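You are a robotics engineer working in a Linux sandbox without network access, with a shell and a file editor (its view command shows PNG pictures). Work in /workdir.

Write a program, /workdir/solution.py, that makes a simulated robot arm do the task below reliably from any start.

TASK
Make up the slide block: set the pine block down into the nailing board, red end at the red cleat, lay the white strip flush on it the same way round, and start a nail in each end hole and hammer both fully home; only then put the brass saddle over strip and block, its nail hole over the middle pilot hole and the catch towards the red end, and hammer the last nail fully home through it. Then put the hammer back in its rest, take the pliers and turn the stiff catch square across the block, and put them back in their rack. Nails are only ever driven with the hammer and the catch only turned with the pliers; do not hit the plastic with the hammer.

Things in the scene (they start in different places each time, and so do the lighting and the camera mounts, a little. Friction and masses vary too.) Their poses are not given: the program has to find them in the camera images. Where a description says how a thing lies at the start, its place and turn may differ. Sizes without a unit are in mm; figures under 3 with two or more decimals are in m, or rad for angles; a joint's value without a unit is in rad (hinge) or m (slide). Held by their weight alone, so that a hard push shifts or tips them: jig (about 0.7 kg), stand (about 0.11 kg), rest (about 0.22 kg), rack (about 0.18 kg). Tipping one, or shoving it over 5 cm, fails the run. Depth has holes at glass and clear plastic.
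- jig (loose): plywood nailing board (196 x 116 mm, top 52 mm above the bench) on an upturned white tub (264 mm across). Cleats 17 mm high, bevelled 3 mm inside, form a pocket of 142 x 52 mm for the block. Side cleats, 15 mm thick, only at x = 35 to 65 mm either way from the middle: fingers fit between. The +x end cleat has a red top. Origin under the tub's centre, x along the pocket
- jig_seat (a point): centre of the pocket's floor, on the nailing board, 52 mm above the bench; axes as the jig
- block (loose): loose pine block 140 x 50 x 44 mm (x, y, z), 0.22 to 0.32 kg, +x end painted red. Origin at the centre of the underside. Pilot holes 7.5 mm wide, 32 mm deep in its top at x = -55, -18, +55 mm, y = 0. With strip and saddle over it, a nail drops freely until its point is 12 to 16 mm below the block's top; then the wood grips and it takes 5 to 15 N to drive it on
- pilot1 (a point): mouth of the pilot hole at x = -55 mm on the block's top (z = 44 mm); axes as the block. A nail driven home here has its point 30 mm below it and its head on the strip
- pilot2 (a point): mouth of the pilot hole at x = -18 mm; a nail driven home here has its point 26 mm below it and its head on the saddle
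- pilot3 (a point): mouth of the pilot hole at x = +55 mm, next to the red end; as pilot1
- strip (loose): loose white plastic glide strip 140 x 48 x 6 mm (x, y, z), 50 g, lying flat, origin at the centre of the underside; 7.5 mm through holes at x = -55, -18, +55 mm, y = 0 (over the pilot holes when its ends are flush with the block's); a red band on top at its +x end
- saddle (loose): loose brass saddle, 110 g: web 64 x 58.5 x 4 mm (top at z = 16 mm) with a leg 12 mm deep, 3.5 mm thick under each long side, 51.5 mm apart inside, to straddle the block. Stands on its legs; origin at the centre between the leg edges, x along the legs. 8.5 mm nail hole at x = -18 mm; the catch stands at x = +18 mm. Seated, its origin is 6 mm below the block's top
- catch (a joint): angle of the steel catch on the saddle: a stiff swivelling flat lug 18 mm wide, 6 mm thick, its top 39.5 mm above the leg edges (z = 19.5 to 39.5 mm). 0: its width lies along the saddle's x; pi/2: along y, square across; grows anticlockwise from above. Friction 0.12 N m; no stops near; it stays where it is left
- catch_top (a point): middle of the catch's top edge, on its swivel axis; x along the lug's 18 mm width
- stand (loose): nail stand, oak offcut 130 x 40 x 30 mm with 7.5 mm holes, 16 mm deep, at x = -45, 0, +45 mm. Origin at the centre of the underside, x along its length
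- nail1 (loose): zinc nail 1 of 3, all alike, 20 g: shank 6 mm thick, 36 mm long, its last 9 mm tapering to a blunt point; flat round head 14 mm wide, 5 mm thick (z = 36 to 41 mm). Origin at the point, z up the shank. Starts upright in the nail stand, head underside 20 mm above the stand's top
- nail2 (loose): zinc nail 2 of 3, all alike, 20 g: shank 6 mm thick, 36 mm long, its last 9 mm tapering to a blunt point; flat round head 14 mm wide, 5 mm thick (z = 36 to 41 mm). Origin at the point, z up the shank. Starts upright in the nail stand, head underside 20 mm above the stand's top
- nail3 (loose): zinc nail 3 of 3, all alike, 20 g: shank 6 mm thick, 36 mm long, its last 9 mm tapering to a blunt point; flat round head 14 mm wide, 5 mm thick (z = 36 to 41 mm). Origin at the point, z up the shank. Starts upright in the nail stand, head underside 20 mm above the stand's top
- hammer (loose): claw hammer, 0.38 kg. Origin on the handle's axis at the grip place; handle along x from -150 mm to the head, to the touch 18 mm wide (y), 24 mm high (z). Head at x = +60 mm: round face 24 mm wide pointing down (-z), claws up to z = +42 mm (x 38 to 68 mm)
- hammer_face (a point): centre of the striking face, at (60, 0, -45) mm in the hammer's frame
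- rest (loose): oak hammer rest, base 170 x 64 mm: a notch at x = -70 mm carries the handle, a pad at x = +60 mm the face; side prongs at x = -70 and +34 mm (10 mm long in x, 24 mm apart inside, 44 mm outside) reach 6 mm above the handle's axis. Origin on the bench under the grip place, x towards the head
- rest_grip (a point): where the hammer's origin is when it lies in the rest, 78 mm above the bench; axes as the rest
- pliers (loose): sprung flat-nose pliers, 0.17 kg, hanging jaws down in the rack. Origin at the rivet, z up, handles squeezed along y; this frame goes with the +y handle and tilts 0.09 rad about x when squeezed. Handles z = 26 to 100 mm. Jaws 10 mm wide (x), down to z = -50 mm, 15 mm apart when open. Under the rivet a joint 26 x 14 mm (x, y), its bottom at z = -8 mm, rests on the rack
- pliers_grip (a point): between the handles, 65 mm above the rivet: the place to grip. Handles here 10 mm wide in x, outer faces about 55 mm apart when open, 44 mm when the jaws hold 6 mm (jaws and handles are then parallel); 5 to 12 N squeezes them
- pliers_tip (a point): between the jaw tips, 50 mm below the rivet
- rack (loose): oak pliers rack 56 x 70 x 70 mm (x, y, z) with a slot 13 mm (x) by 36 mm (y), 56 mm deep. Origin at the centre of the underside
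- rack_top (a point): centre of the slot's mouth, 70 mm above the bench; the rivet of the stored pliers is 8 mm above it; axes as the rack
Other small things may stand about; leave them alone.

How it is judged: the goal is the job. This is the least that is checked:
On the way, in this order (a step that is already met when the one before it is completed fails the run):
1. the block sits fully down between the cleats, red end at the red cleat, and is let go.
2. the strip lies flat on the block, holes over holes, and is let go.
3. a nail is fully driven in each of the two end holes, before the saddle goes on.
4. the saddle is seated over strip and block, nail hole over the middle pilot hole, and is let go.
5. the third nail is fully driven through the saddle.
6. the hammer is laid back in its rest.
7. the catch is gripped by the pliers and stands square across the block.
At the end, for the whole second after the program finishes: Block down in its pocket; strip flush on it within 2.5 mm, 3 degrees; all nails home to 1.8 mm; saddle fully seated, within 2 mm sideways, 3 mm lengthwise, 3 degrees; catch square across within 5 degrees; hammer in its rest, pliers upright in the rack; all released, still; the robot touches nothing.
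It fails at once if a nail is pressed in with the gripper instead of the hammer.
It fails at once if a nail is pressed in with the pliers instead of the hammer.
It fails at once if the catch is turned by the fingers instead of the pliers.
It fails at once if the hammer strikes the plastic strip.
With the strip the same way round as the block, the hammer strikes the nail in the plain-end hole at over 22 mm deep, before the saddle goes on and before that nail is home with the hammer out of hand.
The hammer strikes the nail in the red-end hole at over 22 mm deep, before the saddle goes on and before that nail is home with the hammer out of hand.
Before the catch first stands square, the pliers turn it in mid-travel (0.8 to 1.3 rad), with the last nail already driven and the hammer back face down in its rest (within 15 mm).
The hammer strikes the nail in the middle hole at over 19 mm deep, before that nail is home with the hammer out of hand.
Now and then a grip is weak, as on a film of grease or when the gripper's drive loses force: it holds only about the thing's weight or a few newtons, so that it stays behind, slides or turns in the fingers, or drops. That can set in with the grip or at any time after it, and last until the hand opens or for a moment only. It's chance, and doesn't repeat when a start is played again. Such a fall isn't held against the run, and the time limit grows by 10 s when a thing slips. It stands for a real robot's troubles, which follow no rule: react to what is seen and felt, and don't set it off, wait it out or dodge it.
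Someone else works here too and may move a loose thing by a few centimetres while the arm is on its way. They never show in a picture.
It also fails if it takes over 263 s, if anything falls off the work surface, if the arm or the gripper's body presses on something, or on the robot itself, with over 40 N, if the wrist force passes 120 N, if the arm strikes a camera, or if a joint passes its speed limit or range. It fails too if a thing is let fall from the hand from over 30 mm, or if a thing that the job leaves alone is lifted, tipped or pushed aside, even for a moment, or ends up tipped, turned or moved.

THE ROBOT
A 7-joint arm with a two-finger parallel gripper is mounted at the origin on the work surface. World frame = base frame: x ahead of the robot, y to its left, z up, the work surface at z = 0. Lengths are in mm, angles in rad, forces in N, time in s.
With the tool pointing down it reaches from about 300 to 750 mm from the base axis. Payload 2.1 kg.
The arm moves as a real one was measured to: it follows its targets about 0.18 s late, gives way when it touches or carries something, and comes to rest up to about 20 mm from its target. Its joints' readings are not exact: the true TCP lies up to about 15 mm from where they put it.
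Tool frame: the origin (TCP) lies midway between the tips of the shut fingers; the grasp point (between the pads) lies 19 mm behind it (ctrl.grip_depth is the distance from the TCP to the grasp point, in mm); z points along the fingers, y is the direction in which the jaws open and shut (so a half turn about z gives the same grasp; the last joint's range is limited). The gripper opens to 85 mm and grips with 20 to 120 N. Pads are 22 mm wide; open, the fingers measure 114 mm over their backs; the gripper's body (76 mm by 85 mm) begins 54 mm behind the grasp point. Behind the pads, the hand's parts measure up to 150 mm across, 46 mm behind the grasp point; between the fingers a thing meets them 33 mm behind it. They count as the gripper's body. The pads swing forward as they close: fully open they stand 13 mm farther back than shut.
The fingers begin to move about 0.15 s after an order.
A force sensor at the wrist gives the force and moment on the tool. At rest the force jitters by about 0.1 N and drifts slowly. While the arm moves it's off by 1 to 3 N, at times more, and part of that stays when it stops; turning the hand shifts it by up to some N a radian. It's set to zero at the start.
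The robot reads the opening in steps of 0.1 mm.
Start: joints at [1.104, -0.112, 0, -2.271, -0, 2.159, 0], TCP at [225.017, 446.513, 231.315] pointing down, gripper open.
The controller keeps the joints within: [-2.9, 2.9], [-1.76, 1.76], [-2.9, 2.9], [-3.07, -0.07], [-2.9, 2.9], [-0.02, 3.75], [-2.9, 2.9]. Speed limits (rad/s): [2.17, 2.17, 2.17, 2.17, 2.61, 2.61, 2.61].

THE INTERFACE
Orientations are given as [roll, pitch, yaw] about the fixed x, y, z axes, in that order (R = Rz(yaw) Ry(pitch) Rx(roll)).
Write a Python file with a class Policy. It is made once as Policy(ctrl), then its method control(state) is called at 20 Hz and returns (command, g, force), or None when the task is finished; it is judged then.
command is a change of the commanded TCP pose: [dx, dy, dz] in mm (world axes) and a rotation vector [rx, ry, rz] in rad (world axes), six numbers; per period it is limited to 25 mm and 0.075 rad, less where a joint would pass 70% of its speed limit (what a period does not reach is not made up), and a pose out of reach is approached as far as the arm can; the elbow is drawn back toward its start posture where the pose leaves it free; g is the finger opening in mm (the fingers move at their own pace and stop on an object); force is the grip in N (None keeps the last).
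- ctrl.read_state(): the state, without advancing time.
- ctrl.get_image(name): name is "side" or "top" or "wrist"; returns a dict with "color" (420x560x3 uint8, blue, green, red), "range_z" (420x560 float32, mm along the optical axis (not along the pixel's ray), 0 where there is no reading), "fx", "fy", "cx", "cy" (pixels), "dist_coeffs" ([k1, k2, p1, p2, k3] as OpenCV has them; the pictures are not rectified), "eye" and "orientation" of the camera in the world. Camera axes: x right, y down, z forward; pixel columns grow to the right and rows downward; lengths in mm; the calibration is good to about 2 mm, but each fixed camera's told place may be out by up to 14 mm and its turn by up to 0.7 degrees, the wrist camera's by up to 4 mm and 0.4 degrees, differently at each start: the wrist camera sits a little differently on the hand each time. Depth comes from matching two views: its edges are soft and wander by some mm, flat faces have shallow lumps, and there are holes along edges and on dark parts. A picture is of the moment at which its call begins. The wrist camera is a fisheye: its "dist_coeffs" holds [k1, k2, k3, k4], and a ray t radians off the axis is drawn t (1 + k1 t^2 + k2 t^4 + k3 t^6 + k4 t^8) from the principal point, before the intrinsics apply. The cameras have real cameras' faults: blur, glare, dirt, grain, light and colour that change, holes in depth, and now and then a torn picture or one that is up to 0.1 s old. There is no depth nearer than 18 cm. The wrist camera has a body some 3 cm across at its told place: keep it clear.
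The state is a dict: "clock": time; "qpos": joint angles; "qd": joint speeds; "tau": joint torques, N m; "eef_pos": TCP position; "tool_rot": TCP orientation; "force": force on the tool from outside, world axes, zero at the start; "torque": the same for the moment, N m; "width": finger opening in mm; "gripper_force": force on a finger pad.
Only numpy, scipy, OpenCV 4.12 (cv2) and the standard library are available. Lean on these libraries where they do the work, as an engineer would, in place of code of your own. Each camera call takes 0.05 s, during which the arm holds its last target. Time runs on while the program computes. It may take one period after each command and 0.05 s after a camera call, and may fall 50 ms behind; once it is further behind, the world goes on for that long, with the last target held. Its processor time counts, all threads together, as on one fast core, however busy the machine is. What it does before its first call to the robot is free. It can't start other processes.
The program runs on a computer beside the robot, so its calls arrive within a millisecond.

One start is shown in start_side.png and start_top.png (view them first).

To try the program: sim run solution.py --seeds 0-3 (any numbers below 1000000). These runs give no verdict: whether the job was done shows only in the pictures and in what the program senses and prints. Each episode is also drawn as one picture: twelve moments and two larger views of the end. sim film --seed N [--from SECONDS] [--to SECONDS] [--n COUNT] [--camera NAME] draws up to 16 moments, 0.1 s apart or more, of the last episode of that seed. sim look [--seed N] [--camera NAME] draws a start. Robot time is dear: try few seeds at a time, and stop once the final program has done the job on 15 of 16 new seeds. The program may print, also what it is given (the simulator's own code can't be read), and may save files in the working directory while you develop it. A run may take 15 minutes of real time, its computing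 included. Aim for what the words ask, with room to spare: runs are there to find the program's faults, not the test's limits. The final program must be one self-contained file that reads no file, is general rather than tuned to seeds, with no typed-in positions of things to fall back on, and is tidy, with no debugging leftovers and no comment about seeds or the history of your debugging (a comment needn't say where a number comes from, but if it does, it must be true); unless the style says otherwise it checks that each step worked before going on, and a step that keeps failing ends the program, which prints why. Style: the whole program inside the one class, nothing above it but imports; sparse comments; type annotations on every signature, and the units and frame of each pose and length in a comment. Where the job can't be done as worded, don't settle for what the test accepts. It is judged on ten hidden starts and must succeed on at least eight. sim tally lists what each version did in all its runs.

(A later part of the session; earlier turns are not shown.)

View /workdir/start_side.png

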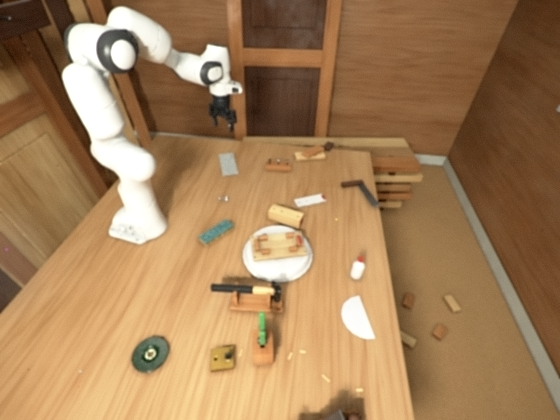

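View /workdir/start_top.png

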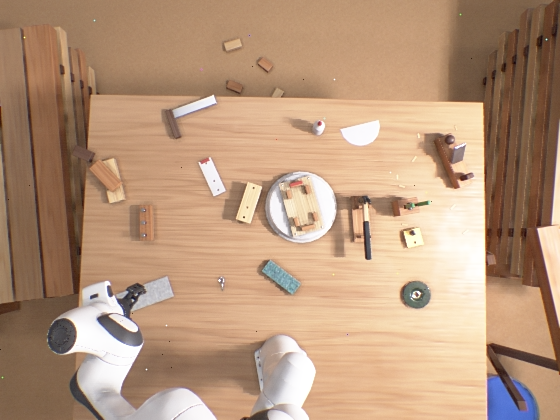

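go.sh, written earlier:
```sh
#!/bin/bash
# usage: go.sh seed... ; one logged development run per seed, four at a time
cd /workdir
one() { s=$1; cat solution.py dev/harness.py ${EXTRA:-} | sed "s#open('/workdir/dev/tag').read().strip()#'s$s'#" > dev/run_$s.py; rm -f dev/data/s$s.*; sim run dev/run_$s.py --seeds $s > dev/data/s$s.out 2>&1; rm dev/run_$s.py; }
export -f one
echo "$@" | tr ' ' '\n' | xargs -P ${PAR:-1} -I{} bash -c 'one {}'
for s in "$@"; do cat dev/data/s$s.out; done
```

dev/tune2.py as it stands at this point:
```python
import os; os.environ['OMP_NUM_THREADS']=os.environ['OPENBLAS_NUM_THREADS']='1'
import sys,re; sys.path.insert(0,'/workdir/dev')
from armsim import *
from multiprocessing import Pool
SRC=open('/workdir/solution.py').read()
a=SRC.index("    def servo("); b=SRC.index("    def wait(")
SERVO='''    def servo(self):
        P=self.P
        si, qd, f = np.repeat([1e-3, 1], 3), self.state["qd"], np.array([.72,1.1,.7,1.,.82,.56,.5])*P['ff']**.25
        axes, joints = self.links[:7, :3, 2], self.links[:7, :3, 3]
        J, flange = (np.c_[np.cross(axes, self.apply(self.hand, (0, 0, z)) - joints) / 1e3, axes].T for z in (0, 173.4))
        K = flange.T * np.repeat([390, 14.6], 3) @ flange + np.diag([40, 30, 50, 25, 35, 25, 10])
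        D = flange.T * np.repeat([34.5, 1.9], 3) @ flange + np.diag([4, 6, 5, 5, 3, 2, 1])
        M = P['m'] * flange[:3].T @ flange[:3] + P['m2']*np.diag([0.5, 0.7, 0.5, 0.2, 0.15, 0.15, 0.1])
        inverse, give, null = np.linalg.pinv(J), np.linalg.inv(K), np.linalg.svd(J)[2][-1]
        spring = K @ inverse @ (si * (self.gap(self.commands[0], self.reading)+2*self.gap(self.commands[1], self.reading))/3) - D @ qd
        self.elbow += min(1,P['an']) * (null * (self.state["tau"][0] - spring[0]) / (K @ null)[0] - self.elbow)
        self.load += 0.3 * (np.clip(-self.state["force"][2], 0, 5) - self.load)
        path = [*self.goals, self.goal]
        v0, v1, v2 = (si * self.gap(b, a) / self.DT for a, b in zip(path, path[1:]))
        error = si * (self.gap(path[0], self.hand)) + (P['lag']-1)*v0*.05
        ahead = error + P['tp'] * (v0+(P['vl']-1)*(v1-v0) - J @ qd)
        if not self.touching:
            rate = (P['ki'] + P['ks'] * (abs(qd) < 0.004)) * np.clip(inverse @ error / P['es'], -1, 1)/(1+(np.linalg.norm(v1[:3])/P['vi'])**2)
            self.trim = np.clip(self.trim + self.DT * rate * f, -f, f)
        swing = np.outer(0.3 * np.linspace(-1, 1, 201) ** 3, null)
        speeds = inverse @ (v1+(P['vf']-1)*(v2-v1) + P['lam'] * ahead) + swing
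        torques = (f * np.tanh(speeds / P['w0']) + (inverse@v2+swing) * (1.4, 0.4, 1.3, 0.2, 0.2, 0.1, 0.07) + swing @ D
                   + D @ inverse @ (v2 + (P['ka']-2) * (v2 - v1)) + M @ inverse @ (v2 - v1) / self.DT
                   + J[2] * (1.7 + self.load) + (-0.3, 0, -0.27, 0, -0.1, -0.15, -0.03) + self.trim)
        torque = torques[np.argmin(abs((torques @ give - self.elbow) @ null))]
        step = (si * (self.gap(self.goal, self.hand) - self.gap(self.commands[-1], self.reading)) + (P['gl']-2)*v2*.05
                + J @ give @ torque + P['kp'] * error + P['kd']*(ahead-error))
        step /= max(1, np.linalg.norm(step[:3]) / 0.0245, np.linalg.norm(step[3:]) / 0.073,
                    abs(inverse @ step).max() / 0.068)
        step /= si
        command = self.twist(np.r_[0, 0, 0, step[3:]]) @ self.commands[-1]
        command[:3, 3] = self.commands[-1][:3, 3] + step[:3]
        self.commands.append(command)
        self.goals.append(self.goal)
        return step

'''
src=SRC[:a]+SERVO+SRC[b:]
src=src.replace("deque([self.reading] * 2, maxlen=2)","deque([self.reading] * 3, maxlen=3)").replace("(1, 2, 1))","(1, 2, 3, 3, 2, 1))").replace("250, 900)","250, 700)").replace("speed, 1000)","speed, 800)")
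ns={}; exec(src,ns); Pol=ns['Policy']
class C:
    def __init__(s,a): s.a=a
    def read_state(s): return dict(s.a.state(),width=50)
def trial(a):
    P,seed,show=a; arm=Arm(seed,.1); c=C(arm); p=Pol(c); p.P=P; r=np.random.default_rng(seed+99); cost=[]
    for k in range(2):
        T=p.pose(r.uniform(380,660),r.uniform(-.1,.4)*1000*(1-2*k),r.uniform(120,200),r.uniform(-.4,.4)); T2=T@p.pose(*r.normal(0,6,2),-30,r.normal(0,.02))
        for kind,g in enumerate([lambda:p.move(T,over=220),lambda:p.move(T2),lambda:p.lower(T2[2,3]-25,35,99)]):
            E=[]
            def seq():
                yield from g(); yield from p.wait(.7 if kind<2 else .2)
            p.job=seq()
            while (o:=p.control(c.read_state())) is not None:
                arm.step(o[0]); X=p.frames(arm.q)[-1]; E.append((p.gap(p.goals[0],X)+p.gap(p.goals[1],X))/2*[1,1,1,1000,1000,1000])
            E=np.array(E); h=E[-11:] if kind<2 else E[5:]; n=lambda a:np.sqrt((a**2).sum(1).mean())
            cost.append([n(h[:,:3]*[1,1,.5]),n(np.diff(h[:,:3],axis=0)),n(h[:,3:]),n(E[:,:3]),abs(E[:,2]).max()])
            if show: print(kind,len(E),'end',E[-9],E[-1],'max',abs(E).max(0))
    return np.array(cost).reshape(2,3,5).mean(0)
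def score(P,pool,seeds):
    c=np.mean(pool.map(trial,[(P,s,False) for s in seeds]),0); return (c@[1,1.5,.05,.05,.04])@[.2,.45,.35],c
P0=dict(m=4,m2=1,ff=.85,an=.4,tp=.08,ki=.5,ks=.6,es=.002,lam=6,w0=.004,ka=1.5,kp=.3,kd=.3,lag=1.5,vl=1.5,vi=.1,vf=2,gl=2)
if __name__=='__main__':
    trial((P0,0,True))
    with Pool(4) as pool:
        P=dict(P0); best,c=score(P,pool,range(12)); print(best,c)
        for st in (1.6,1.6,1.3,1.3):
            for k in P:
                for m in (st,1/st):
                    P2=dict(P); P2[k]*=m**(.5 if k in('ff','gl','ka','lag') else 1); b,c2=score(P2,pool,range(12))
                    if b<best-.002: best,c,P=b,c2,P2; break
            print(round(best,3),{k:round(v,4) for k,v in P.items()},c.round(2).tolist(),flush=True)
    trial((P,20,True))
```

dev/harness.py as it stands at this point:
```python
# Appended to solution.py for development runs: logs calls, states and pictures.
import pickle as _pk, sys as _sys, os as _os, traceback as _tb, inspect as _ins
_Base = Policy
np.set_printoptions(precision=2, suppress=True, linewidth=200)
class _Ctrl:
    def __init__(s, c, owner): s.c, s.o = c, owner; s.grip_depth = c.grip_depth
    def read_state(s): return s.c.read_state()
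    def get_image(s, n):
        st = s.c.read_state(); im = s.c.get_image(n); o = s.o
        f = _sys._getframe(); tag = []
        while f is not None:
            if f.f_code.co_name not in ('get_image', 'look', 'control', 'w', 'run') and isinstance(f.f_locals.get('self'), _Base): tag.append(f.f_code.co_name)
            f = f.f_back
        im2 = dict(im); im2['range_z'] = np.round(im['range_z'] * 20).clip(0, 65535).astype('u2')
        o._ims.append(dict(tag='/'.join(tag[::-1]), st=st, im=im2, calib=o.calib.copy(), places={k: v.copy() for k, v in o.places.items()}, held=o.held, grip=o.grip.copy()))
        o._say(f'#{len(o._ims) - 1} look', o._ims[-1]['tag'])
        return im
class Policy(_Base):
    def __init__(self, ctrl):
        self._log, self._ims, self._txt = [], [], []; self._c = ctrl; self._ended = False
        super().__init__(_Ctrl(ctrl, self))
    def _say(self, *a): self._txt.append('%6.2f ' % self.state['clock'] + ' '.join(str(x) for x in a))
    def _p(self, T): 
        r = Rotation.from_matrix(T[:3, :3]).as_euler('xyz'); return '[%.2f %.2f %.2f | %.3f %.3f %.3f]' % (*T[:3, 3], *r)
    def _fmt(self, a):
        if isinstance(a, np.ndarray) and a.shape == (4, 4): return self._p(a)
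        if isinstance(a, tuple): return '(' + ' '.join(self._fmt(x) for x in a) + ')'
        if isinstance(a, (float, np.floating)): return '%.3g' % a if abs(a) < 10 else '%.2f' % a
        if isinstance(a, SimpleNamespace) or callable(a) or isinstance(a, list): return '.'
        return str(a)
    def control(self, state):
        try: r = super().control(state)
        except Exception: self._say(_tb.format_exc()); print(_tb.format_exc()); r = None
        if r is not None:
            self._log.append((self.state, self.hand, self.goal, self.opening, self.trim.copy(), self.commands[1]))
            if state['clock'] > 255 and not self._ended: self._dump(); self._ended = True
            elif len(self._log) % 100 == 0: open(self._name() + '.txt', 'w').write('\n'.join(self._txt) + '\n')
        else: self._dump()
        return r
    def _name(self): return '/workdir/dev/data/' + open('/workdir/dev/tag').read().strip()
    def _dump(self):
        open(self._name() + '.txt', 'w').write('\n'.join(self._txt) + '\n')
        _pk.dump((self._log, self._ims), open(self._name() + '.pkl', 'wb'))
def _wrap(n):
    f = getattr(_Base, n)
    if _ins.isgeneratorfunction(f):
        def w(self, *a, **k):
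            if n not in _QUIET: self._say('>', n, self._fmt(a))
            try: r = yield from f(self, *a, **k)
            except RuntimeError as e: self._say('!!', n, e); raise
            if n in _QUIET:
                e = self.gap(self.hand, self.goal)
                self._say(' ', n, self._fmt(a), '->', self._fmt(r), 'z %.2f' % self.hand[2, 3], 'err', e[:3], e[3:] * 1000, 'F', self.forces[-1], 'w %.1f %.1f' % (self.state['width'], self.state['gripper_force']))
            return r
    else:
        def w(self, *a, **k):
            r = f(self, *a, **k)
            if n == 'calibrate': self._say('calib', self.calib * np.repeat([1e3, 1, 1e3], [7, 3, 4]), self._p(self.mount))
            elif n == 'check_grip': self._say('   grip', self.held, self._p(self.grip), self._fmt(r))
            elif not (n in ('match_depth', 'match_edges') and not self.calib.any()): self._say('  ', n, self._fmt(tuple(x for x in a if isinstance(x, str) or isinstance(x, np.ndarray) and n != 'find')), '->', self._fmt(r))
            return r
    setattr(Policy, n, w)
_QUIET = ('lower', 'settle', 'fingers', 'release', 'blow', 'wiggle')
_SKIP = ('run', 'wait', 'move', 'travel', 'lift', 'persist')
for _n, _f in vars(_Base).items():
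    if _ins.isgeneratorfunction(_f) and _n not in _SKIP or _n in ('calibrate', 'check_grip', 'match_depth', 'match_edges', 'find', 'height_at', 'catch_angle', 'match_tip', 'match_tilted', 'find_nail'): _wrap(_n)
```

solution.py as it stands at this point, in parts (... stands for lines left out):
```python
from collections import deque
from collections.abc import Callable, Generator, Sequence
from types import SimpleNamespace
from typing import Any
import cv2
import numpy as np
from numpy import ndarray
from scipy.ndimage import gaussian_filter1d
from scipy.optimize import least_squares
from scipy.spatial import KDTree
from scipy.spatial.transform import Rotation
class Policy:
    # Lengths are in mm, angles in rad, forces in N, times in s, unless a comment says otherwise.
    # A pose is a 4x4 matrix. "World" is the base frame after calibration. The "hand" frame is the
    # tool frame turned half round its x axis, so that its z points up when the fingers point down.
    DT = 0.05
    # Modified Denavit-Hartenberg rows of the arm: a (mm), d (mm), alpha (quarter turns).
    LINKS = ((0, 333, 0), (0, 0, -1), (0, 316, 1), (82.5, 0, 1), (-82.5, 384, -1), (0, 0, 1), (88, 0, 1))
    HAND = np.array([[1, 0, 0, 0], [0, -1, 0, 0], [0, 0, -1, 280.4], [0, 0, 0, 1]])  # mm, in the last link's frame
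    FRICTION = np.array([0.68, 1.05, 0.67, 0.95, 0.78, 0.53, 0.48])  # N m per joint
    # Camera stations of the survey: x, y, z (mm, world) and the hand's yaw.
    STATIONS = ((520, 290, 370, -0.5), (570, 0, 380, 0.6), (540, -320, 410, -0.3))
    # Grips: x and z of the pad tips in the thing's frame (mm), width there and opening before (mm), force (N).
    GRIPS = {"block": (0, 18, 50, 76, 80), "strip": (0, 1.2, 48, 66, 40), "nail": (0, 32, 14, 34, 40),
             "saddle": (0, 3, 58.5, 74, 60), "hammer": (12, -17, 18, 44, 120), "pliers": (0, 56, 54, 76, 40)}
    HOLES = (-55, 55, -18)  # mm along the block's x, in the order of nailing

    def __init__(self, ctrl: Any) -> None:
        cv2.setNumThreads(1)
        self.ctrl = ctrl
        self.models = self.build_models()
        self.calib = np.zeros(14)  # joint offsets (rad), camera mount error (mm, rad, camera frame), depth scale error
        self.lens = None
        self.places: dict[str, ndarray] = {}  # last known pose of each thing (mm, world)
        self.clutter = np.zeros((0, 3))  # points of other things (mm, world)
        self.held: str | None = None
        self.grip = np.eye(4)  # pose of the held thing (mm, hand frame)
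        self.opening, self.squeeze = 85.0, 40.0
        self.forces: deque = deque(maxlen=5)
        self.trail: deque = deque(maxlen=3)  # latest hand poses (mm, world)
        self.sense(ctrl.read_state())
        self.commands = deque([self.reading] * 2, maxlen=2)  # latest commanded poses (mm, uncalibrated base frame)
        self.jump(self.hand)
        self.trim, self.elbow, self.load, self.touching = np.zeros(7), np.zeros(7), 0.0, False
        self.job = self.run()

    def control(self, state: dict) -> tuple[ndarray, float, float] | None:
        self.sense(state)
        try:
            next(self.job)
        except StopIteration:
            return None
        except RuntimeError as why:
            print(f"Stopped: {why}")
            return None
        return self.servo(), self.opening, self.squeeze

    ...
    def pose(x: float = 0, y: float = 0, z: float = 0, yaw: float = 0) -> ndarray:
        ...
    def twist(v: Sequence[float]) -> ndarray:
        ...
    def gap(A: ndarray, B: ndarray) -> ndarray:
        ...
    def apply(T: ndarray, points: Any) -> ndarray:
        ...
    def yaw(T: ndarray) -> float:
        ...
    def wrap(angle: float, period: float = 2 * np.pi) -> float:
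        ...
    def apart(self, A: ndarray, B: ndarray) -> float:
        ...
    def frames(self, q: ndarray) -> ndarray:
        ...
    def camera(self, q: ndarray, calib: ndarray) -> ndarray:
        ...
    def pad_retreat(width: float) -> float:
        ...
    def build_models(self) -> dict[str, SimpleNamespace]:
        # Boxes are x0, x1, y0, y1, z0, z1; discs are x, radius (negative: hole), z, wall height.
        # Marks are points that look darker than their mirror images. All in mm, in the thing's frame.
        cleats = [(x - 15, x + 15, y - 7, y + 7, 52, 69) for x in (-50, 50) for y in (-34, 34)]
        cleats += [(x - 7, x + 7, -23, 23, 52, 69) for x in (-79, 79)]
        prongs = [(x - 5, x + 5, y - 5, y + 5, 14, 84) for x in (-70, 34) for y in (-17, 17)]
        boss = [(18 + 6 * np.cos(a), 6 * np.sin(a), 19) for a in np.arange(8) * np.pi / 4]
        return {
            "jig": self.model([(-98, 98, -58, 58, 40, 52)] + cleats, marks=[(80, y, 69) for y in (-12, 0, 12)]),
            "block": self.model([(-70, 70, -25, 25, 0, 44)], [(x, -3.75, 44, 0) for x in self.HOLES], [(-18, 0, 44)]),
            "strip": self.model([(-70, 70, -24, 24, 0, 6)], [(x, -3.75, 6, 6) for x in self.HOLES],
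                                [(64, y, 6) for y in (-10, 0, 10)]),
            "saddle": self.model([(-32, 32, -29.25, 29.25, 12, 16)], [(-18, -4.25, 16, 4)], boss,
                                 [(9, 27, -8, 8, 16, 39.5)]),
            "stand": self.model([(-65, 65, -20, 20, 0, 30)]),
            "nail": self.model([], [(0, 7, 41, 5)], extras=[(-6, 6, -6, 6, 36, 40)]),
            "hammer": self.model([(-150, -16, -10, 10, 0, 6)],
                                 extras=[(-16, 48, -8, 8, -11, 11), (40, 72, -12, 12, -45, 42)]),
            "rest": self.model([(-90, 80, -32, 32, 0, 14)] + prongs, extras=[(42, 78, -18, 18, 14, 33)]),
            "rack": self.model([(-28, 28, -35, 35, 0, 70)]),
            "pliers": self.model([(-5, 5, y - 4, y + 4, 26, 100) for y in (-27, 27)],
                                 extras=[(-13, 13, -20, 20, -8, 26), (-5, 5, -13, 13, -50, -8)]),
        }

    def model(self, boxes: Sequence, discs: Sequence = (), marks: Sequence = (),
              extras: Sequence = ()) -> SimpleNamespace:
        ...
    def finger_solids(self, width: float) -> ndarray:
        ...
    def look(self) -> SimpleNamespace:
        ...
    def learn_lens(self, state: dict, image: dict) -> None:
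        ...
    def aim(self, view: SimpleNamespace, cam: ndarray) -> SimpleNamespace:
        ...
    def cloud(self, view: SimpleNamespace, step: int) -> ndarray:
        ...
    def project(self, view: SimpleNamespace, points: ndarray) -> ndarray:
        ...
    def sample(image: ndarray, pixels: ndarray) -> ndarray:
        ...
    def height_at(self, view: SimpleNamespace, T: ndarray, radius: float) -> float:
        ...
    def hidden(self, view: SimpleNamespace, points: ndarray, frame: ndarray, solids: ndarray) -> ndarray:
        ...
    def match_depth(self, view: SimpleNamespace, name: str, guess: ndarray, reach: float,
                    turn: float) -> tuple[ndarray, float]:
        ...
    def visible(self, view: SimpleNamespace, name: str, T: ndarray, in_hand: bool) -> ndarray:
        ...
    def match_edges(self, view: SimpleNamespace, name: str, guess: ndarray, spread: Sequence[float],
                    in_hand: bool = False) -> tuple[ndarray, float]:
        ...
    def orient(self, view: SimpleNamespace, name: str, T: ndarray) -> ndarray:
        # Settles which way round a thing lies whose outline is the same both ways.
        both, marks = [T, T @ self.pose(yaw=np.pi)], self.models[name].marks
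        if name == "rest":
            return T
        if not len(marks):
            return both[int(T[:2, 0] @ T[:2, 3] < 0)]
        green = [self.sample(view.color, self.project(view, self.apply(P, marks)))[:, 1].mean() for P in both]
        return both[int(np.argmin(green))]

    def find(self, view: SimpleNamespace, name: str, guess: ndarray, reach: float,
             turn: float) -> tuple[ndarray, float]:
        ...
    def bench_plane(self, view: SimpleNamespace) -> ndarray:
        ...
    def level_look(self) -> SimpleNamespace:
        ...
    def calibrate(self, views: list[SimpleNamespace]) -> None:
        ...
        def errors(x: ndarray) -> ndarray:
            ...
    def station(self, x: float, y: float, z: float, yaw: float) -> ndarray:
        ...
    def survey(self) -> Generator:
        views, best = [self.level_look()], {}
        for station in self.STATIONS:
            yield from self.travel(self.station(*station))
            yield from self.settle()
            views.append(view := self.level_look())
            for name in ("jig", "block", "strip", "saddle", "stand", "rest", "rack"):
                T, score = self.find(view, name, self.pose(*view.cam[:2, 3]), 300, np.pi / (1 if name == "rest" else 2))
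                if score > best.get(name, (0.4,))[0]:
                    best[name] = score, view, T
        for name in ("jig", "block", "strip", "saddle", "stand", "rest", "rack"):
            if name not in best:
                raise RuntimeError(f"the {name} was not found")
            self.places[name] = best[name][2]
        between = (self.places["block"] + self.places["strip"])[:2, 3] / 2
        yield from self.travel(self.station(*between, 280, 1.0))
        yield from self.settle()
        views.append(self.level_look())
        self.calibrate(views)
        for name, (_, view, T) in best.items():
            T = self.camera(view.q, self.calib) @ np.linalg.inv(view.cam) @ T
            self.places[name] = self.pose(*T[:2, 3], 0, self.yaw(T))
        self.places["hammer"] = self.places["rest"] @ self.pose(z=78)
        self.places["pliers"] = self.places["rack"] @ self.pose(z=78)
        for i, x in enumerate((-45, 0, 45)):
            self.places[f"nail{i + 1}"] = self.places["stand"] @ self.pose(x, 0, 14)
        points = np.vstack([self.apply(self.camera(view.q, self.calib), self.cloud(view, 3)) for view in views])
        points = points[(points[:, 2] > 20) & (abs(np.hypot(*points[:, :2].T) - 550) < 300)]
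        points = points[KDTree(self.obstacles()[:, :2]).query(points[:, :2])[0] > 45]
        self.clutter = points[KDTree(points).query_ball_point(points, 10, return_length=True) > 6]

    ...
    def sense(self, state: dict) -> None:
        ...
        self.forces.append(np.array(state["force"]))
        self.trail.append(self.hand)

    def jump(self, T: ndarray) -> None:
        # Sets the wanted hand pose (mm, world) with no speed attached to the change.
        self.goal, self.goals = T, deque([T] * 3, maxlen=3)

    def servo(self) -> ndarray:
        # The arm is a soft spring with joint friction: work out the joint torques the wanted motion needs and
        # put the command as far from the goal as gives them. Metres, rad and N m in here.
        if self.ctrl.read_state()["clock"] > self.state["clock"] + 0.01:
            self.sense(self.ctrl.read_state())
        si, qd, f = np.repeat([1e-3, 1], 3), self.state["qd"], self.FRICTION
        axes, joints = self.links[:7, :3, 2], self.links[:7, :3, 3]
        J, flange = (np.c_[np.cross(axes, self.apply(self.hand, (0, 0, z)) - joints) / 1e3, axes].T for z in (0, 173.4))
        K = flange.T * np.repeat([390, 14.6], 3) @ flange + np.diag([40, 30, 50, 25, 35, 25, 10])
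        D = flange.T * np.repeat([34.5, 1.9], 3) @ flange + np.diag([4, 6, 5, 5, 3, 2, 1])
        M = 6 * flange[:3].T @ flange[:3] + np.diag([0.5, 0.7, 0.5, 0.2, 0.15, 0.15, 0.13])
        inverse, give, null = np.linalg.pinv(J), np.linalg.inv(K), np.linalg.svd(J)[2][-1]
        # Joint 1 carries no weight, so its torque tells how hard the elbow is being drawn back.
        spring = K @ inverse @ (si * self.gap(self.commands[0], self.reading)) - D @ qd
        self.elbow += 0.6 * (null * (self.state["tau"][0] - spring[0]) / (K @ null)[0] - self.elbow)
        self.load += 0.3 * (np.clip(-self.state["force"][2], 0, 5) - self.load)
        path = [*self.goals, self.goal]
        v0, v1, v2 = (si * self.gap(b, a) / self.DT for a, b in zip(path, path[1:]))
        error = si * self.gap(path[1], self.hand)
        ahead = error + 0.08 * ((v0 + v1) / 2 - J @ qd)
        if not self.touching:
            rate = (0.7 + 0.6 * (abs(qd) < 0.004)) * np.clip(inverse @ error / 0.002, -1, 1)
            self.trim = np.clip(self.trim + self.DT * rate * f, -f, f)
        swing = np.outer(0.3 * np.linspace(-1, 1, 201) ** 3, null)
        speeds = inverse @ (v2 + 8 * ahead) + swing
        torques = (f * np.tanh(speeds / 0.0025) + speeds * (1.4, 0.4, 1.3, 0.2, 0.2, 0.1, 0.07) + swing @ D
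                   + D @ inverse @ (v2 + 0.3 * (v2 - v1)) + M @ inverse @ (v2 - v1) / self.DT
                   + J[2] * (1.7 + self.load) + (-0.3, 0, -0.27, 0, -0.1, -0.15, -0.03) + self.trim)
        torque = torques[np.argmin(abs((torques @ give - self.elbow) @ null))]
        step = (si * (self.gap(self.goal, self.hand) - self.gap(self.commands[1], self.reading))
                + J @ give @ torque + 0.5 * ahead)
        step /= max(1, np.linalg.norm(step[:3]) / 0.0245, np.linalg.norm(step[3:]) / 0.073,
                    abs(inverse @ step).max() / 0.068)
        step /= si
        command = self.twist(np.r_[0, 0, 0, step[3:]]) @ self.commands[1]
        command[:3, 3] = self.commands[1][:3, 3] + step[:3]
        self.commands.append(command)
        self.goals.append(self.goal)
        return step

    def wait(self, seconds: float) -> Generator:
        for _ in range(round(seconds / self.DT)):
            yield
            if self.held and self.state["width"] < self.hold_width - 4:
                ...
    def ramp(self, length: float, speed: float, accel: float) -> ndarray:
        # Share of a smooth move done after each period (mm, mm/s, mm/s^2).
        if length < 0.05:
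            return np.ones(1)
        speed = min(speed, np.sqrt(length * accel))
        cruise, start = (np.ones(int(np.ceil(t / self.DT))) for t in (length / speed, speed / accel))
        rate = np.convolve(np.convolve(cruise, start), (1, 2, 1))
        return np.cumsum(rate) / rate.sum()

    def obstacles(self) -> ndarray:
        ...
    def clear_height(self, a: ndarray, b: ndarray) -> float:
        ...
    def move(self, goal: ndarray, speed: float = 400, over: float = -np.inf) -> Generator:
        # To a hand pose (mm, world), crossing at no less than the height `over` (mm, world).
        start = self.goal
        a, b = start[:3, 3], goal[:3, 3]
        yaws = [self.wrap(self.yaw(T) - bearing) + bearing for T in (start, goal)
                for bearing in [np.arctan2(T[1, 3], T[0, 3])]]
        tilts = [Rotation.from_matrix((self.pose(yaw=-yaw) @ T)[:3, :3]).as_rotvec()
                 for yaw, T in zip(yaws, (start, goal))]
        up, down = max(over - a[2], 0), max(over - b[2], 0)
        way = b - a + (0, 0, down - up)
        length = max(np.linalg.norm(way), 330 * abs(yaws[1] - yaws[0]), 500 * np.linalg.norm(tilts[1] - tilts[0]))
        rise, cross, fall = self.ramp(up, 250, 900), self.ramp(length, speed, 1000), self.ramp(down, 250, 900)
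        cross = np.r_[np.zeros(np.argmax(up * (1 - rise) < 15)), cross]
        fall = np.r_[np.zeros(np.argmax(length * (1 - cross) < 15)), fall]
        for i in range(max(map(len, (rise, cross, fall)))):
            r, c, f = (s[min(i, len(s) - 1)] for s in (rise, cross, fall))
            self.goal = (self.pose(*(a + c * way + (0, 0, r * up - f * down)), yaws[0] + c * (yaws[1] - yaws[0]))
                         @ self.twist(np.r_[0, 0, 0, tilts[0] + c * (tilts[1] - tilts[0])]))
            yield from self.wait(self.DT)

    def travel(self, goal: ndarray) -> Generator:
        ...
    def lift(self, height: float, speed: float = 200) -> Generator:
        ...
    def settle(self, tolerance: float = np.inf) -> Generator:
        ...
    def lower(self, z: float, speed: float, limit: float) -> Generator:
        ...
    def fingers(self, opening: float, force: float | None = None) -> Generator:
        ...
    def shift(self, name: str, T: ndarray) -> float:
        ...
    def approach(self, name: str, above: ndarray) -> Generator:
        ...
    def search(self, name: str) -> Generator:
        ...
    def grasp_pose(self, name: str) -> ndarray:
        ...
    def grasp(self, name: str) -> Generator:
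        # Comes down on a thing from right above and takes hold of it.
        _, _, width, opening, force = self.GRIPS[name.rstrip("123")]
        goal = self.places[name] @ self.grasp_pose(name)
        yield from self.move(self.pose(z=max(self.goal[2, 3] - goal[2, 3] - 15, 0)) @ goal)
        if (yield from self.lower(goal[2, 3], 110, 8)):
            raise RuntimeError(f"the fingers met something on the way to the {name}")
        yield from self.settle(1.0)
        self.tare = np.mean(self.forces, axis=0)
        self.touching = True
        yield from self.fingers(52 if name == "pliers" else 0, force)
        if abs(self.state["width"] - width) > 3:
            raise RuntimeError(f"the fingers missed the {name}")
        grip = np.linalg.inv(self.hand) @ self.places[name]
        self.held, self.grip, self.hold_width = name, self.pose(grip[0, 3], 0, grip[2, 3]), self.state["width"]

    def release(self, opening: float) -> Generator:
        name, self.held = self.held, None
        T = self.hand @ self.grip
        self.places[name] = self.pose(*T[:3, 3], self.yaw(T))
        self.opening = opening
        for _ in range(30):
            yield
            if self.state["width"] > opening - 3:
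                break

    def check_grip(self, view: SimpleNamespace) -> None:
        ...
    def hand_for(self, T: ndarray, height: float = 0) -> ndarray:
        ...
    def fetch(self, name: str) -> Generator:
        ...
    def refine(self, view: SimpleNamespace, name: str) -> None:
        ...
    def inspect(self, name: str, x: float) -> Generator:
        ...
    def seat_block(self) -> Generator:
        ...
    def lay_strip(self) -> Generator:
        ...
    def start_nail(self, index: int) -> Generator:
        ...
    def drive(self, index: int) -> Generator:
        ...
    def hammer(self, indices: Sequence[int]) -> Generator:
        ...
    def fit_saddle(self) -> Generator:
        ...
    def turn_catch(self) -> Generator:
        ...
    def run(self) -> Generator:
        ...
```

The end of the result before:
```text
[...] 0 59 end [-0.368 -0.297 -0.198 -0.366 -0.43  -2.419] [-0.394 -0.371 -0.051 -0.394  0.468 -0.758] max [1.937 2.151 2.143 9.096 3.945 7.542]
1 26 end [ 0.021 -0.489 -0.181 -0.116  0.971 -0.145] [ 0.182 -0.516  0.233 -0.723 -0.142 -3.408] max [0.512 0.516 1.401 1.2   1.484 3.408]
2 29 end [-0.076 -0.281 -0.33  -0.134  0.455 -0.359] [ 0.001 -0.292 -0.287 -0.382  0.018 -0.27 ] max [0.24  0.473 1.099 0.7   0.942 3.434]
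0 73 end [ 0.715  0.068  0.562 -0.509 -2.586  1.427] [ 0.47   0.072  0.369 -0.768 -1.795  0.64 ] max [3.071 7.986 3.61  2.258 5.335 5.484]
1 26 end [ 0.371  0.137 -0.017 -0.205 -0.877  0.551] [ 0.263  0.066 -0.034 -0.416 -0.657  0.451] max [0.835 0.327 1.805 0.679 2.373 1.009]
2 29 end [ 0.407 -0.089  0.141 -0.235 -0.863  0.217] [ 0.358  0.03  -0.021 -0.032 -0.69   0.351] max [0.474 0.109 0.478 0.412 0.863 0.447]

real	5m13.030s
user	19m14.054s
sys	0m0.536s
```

```bash
cd /workdir; ls . dev dev/data; python3 - <<'E'
s=open('solution.py').read()
a=s.index("    def servo("); b=s.index("    def wait(")
s=s[:a]+'''    def servo(self) -> ndarray:
        # The arm is a soft spring with joint friction: work out the joint torques the wanted motion needs and
        # put the command as far from the goal as gives them. Metres, rad and N m in here, world axes.
        si, qd, f = np.repeat([1e-3, 1], 3), self.state["qd"], self.FRICTION
        axes, joints = self.links[:7, :3, 2], self.links[:7, :3, 3]
        J, flange = (np.c_[np.cross(axes, self.apply(self.hand, (0, 0, z)) - joints) / 1e3, axes].T for z in (0, 173.4))
        K = flange.T * np.repeat([390, 14.6], 3) @ flange + np.diag([40, 30, 50, 25, 35, 25, 10])
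        D = flange.T * np.repeat([34.5, 1.9], 3) @ flange + np.diag([4, 6, 5, 5, 3, 2, 1])
        M = 6 * flange[:3].T @ flange[:3] + np.diag([0.8, 1.1, 0.8, 0.3, 0.22, 0.22, 0.15])
        inverse, give, null = np.linalg.pinv(J), np.linalg.inv(K), np.linalg.svd(J)[2][-1]
        stretch = [si * self.gap(command, self.reading) for command in self.commands]
        # Joint 1 carries no weight, so its torque tells how hard the elbow is being drawn back.
        spring = K @ inverse @ (stretch[0] + 2 * stretch[1]) / 3 - D @ qd
        self.elbow += 0.5 * (null * (self.state["tau"][0] - spring[0]) / (K @ null)[0] - self.elbow)
        self.load += 0.3 * (np.clip(-self.state["force"][2], 0, 5) - self.load)
        path = [*self.goals, self.goal]
        v0, v1, v2 = (si * self.gap(b, a) / self.DT for a, b in zip(path, path[1:]))
        error, slip = si * self.gap(path[0], self.hand) + 0.015 * v0, v0 - J @ qd
        if not self.touching:
            rate = (0.5 + 0.3 * (abs(qd) < 0.004)) / (1 + (np.linalg.norm(v1[:3]) / 0.13) ** 2)
            self.trim = np.clip(self.trim + self.DT * rate * f * np.clip(inverse @ error / 0.003, -1, 1), -f, f)
        swing = np.outer(0.3 * np.linspace(-1, 1, 201) ** 3, null)
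        torques = (f * np.tanh((inverse @ (v2 + 6 * error + 0.6 * slip) + swing) / 0.003)
                   + (inverse @ v2 + swing) * (1.4, 0.4, 1.3, 0.2, 0.2, 0.1, 0.07) + swing @ D
                   + D @ inverse @ (0.7 * v1 + 0.3 * v2) + M @ inverse @ (v2 - v1) / self.DT
                   + J[2] * (1.7 + self.load) + (-0.3, 0, -0.27, 0, -0.1, -0.15, -0.03) + self.trim)
        torque = torques[np.argmin(abs((torques @ give - self.elbow) @ null))]
        step = (si * self.gap(self.goal, self.hand) - stretch[2] - 0.02 * v2 + J @ give @ torque
                + 0.25 * error + 0.06 * slip)
        step /= max(1, np.linalg.norm(step[:3]) / 0.0245, np.linalg.norm(step[3:]) / 0.073,
                    abs(inverse @ step).max() / 0.068)
        step /= si
        command = self.twist(np.r_[0, 0, 0, step[3:]]) @ self.commands[-1]
        command[:3, 3] = self.commands[-1][:3, 3] + step[:3]
        self.commands.append(command)
        self.goals.append(self.goal)
        return step

'''+s[b:]
s=s.replace("deque([self.reading] * 2, maxlen=2)","deque([self.reading] * 3, maxlen=3)").replace("(1, 2, 1))","(1, 2, 3, 3, 2, 1))").replace("250, 900)","250, 700)").replace("speed, 1000)","speed, 800)")
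s=s.replace("[0.68, 1.05, 0.67, 0.95, 0.78, 0.53, 0.48]","[0.65, 1.0, 0.64, 0.91, 0.74, 0.51, 0.45]")
s=s.replace('''            return None
        return self.servo()''','''            return None
        if (now := self.ctrl.read_state())["clock"] > self.state["clock"] + 0.01:
            self.sense(now)
        return self.servo()''')
s=s.replace('''            if self.state["width"] > opening - 3:
                break
''','''            if self.state["width"] > opening - 3:
                break
        self.touching = False
''')
s=s.replace('''abs(self.state["width"] - width) > 3:''','''not -5 < self.state["width"] - width < 2.5:''')
s=s.replace('''            "rack": self.model(''','''            "stowed": self.model([(-90, 80, -32, 32, 0, 14), (-150, 38, -9, 9, 84, 89)] + prongs),
            "rack": self.model(''')
s=s.replace('''                T, score = self.find(view, name, self.pose(*view.cam[:2, 3]), 300, np.pi / (1 if name == "rest" else 2))
''','''                if name == "rest":
                    T, score = self.match_depth(view, "stowed", self.pose(*view.cam[:2, 3]), 300, np.pi)
                else:
                    T, score = self.find(view, name, self.pose(*view.cam[:2, 3]), 300, np.pi / 2)
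''')
s=s.replace('"nail": (0, 32, 14, 34, 40)','"nail": (0, 32, 14, 34, 25)')
open('solution.py','w').write(s)
E
sed -i 's/self.commands\[1\]))/self.commands[-1]))/' dev/harness.py; sed -i 's/log\[i-2\]\[2\]/log[i-3][2]/' dev/tr.py
time dev/go.sh 0; grep -v "match_depth\|survey\|  find" dev/data/s0.txt | cut -c1-190
```

```text
.:
dev
m.png
m2.png
pics
solution.py
start_side.png
start_top.png

dev:
armsim.py
data
dyn.py
eye.py
go.sh
harness.py
kin.py
lib.py
plot.py
probe1.py
probe2.py
servo.py
sh.py
t1.py
t2.py
tr.py
tune.py
tune2.py
v1.py
v2.py
v3.py
v4.py
v5.py
v6.py
v7.py
v8.py

dev/data:
cal0.npy
p1.pkl
p2.pkl
s0.out
s0.pkl
s0.txt
seed 0: ran (16.32 s, 0.42 s of it while the program computed)
  peaks (forces smoothed over 0.04 s; joint_speed as a share of its limit): {'wrist_N': 9.72, 'joint_speed': 0.52}
  printed:
    Stopped: the block slipped out of the fingers
seed 0 drawn, picture: /workdir/pics/film_4_0.png
1 run
  2.40   settle () -> None z 229.01 err [0.37 0.92 0.2 ] [ 1.36 -1.87  1.07] F [ 0.3  -0.76 -0.48] w 85.0 0.0
  4.60   settle () -> None z 239.12 err [0.04 0.01 0.32] [ 4.5  -0.22  0.71] F [ 0.55 -0.17  0.16] w 85.0 0.0
  6.88   settle () -> None z 268.22 err [ 0.16  0.33 -0.59] [ 2.16 -0.21  1.92] F [ 0.64 -0.73  0.06] w 85.0 0.0
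  9.93   settle () -> None z 138.28 err [ 0.14 -0.48 -0.53] [-1.97 -0.19  0.67] F [-0.23  0.08  0.16] w 85.0 0.0
 10.07 calib [ -0.32   3.46   2.32 -10.26   9.94 -18.04 -13.45  -2.67  -2.72  -1.61   0.74   7.     1.27  -0.98] [-69.65 17.93 141.19 | 2.861 0.001 1.570]
 10.07 > seat_block ()
 10.07 > fetch (block)
 10.07 > approach (block [12.00 0.00 102.00 | 0.000 0.000 0.000])
 11.72   settle () -> None z 102.45 err [0.27 0.63 0.45] [-1.71 -2.02  4.57] F [ 0.68 -0.52  0.14] w 76.0 0.0
 11.72 #5 look seat_block/fetch/approach
 11.72    match_edges (block [528.95 244.50 0.00 | 0.000 0.000 0.036]) -> ([529.13 244.17 -0.00 | 0.000 0.000 0.027] 1)
 11.72 > grasp (block)
 13.72   lower (14.99 110 8) -> False z 15.96 err [ 0.36 -0.45  0.97] [ 0.79 -0.67 -0.04] F [ 0.37 -0.52  0.03] w 76.0 0.0
 13.97   settle (1) -> None z 14.85 err [-0.12 -0.55 -0.13] [ 0.13  0.82 -0.12] F [ 0.38 -0.45  0.32] w 76.0 0.0
 14.42   fingers (0 80) -> None z 15.95 err [0.31 0.31 0.96] [ 0.88 -0.58  0.17] F [ 1.59 -0.18 -1.92] w 48.8 84.4
 15.02 !! fetch the block slipped out of the fingers
 15.02 !! seat_block the block slipped out of the fingers

real	0m37.410s
user	0m0.064s
sys	0m0.011s
```

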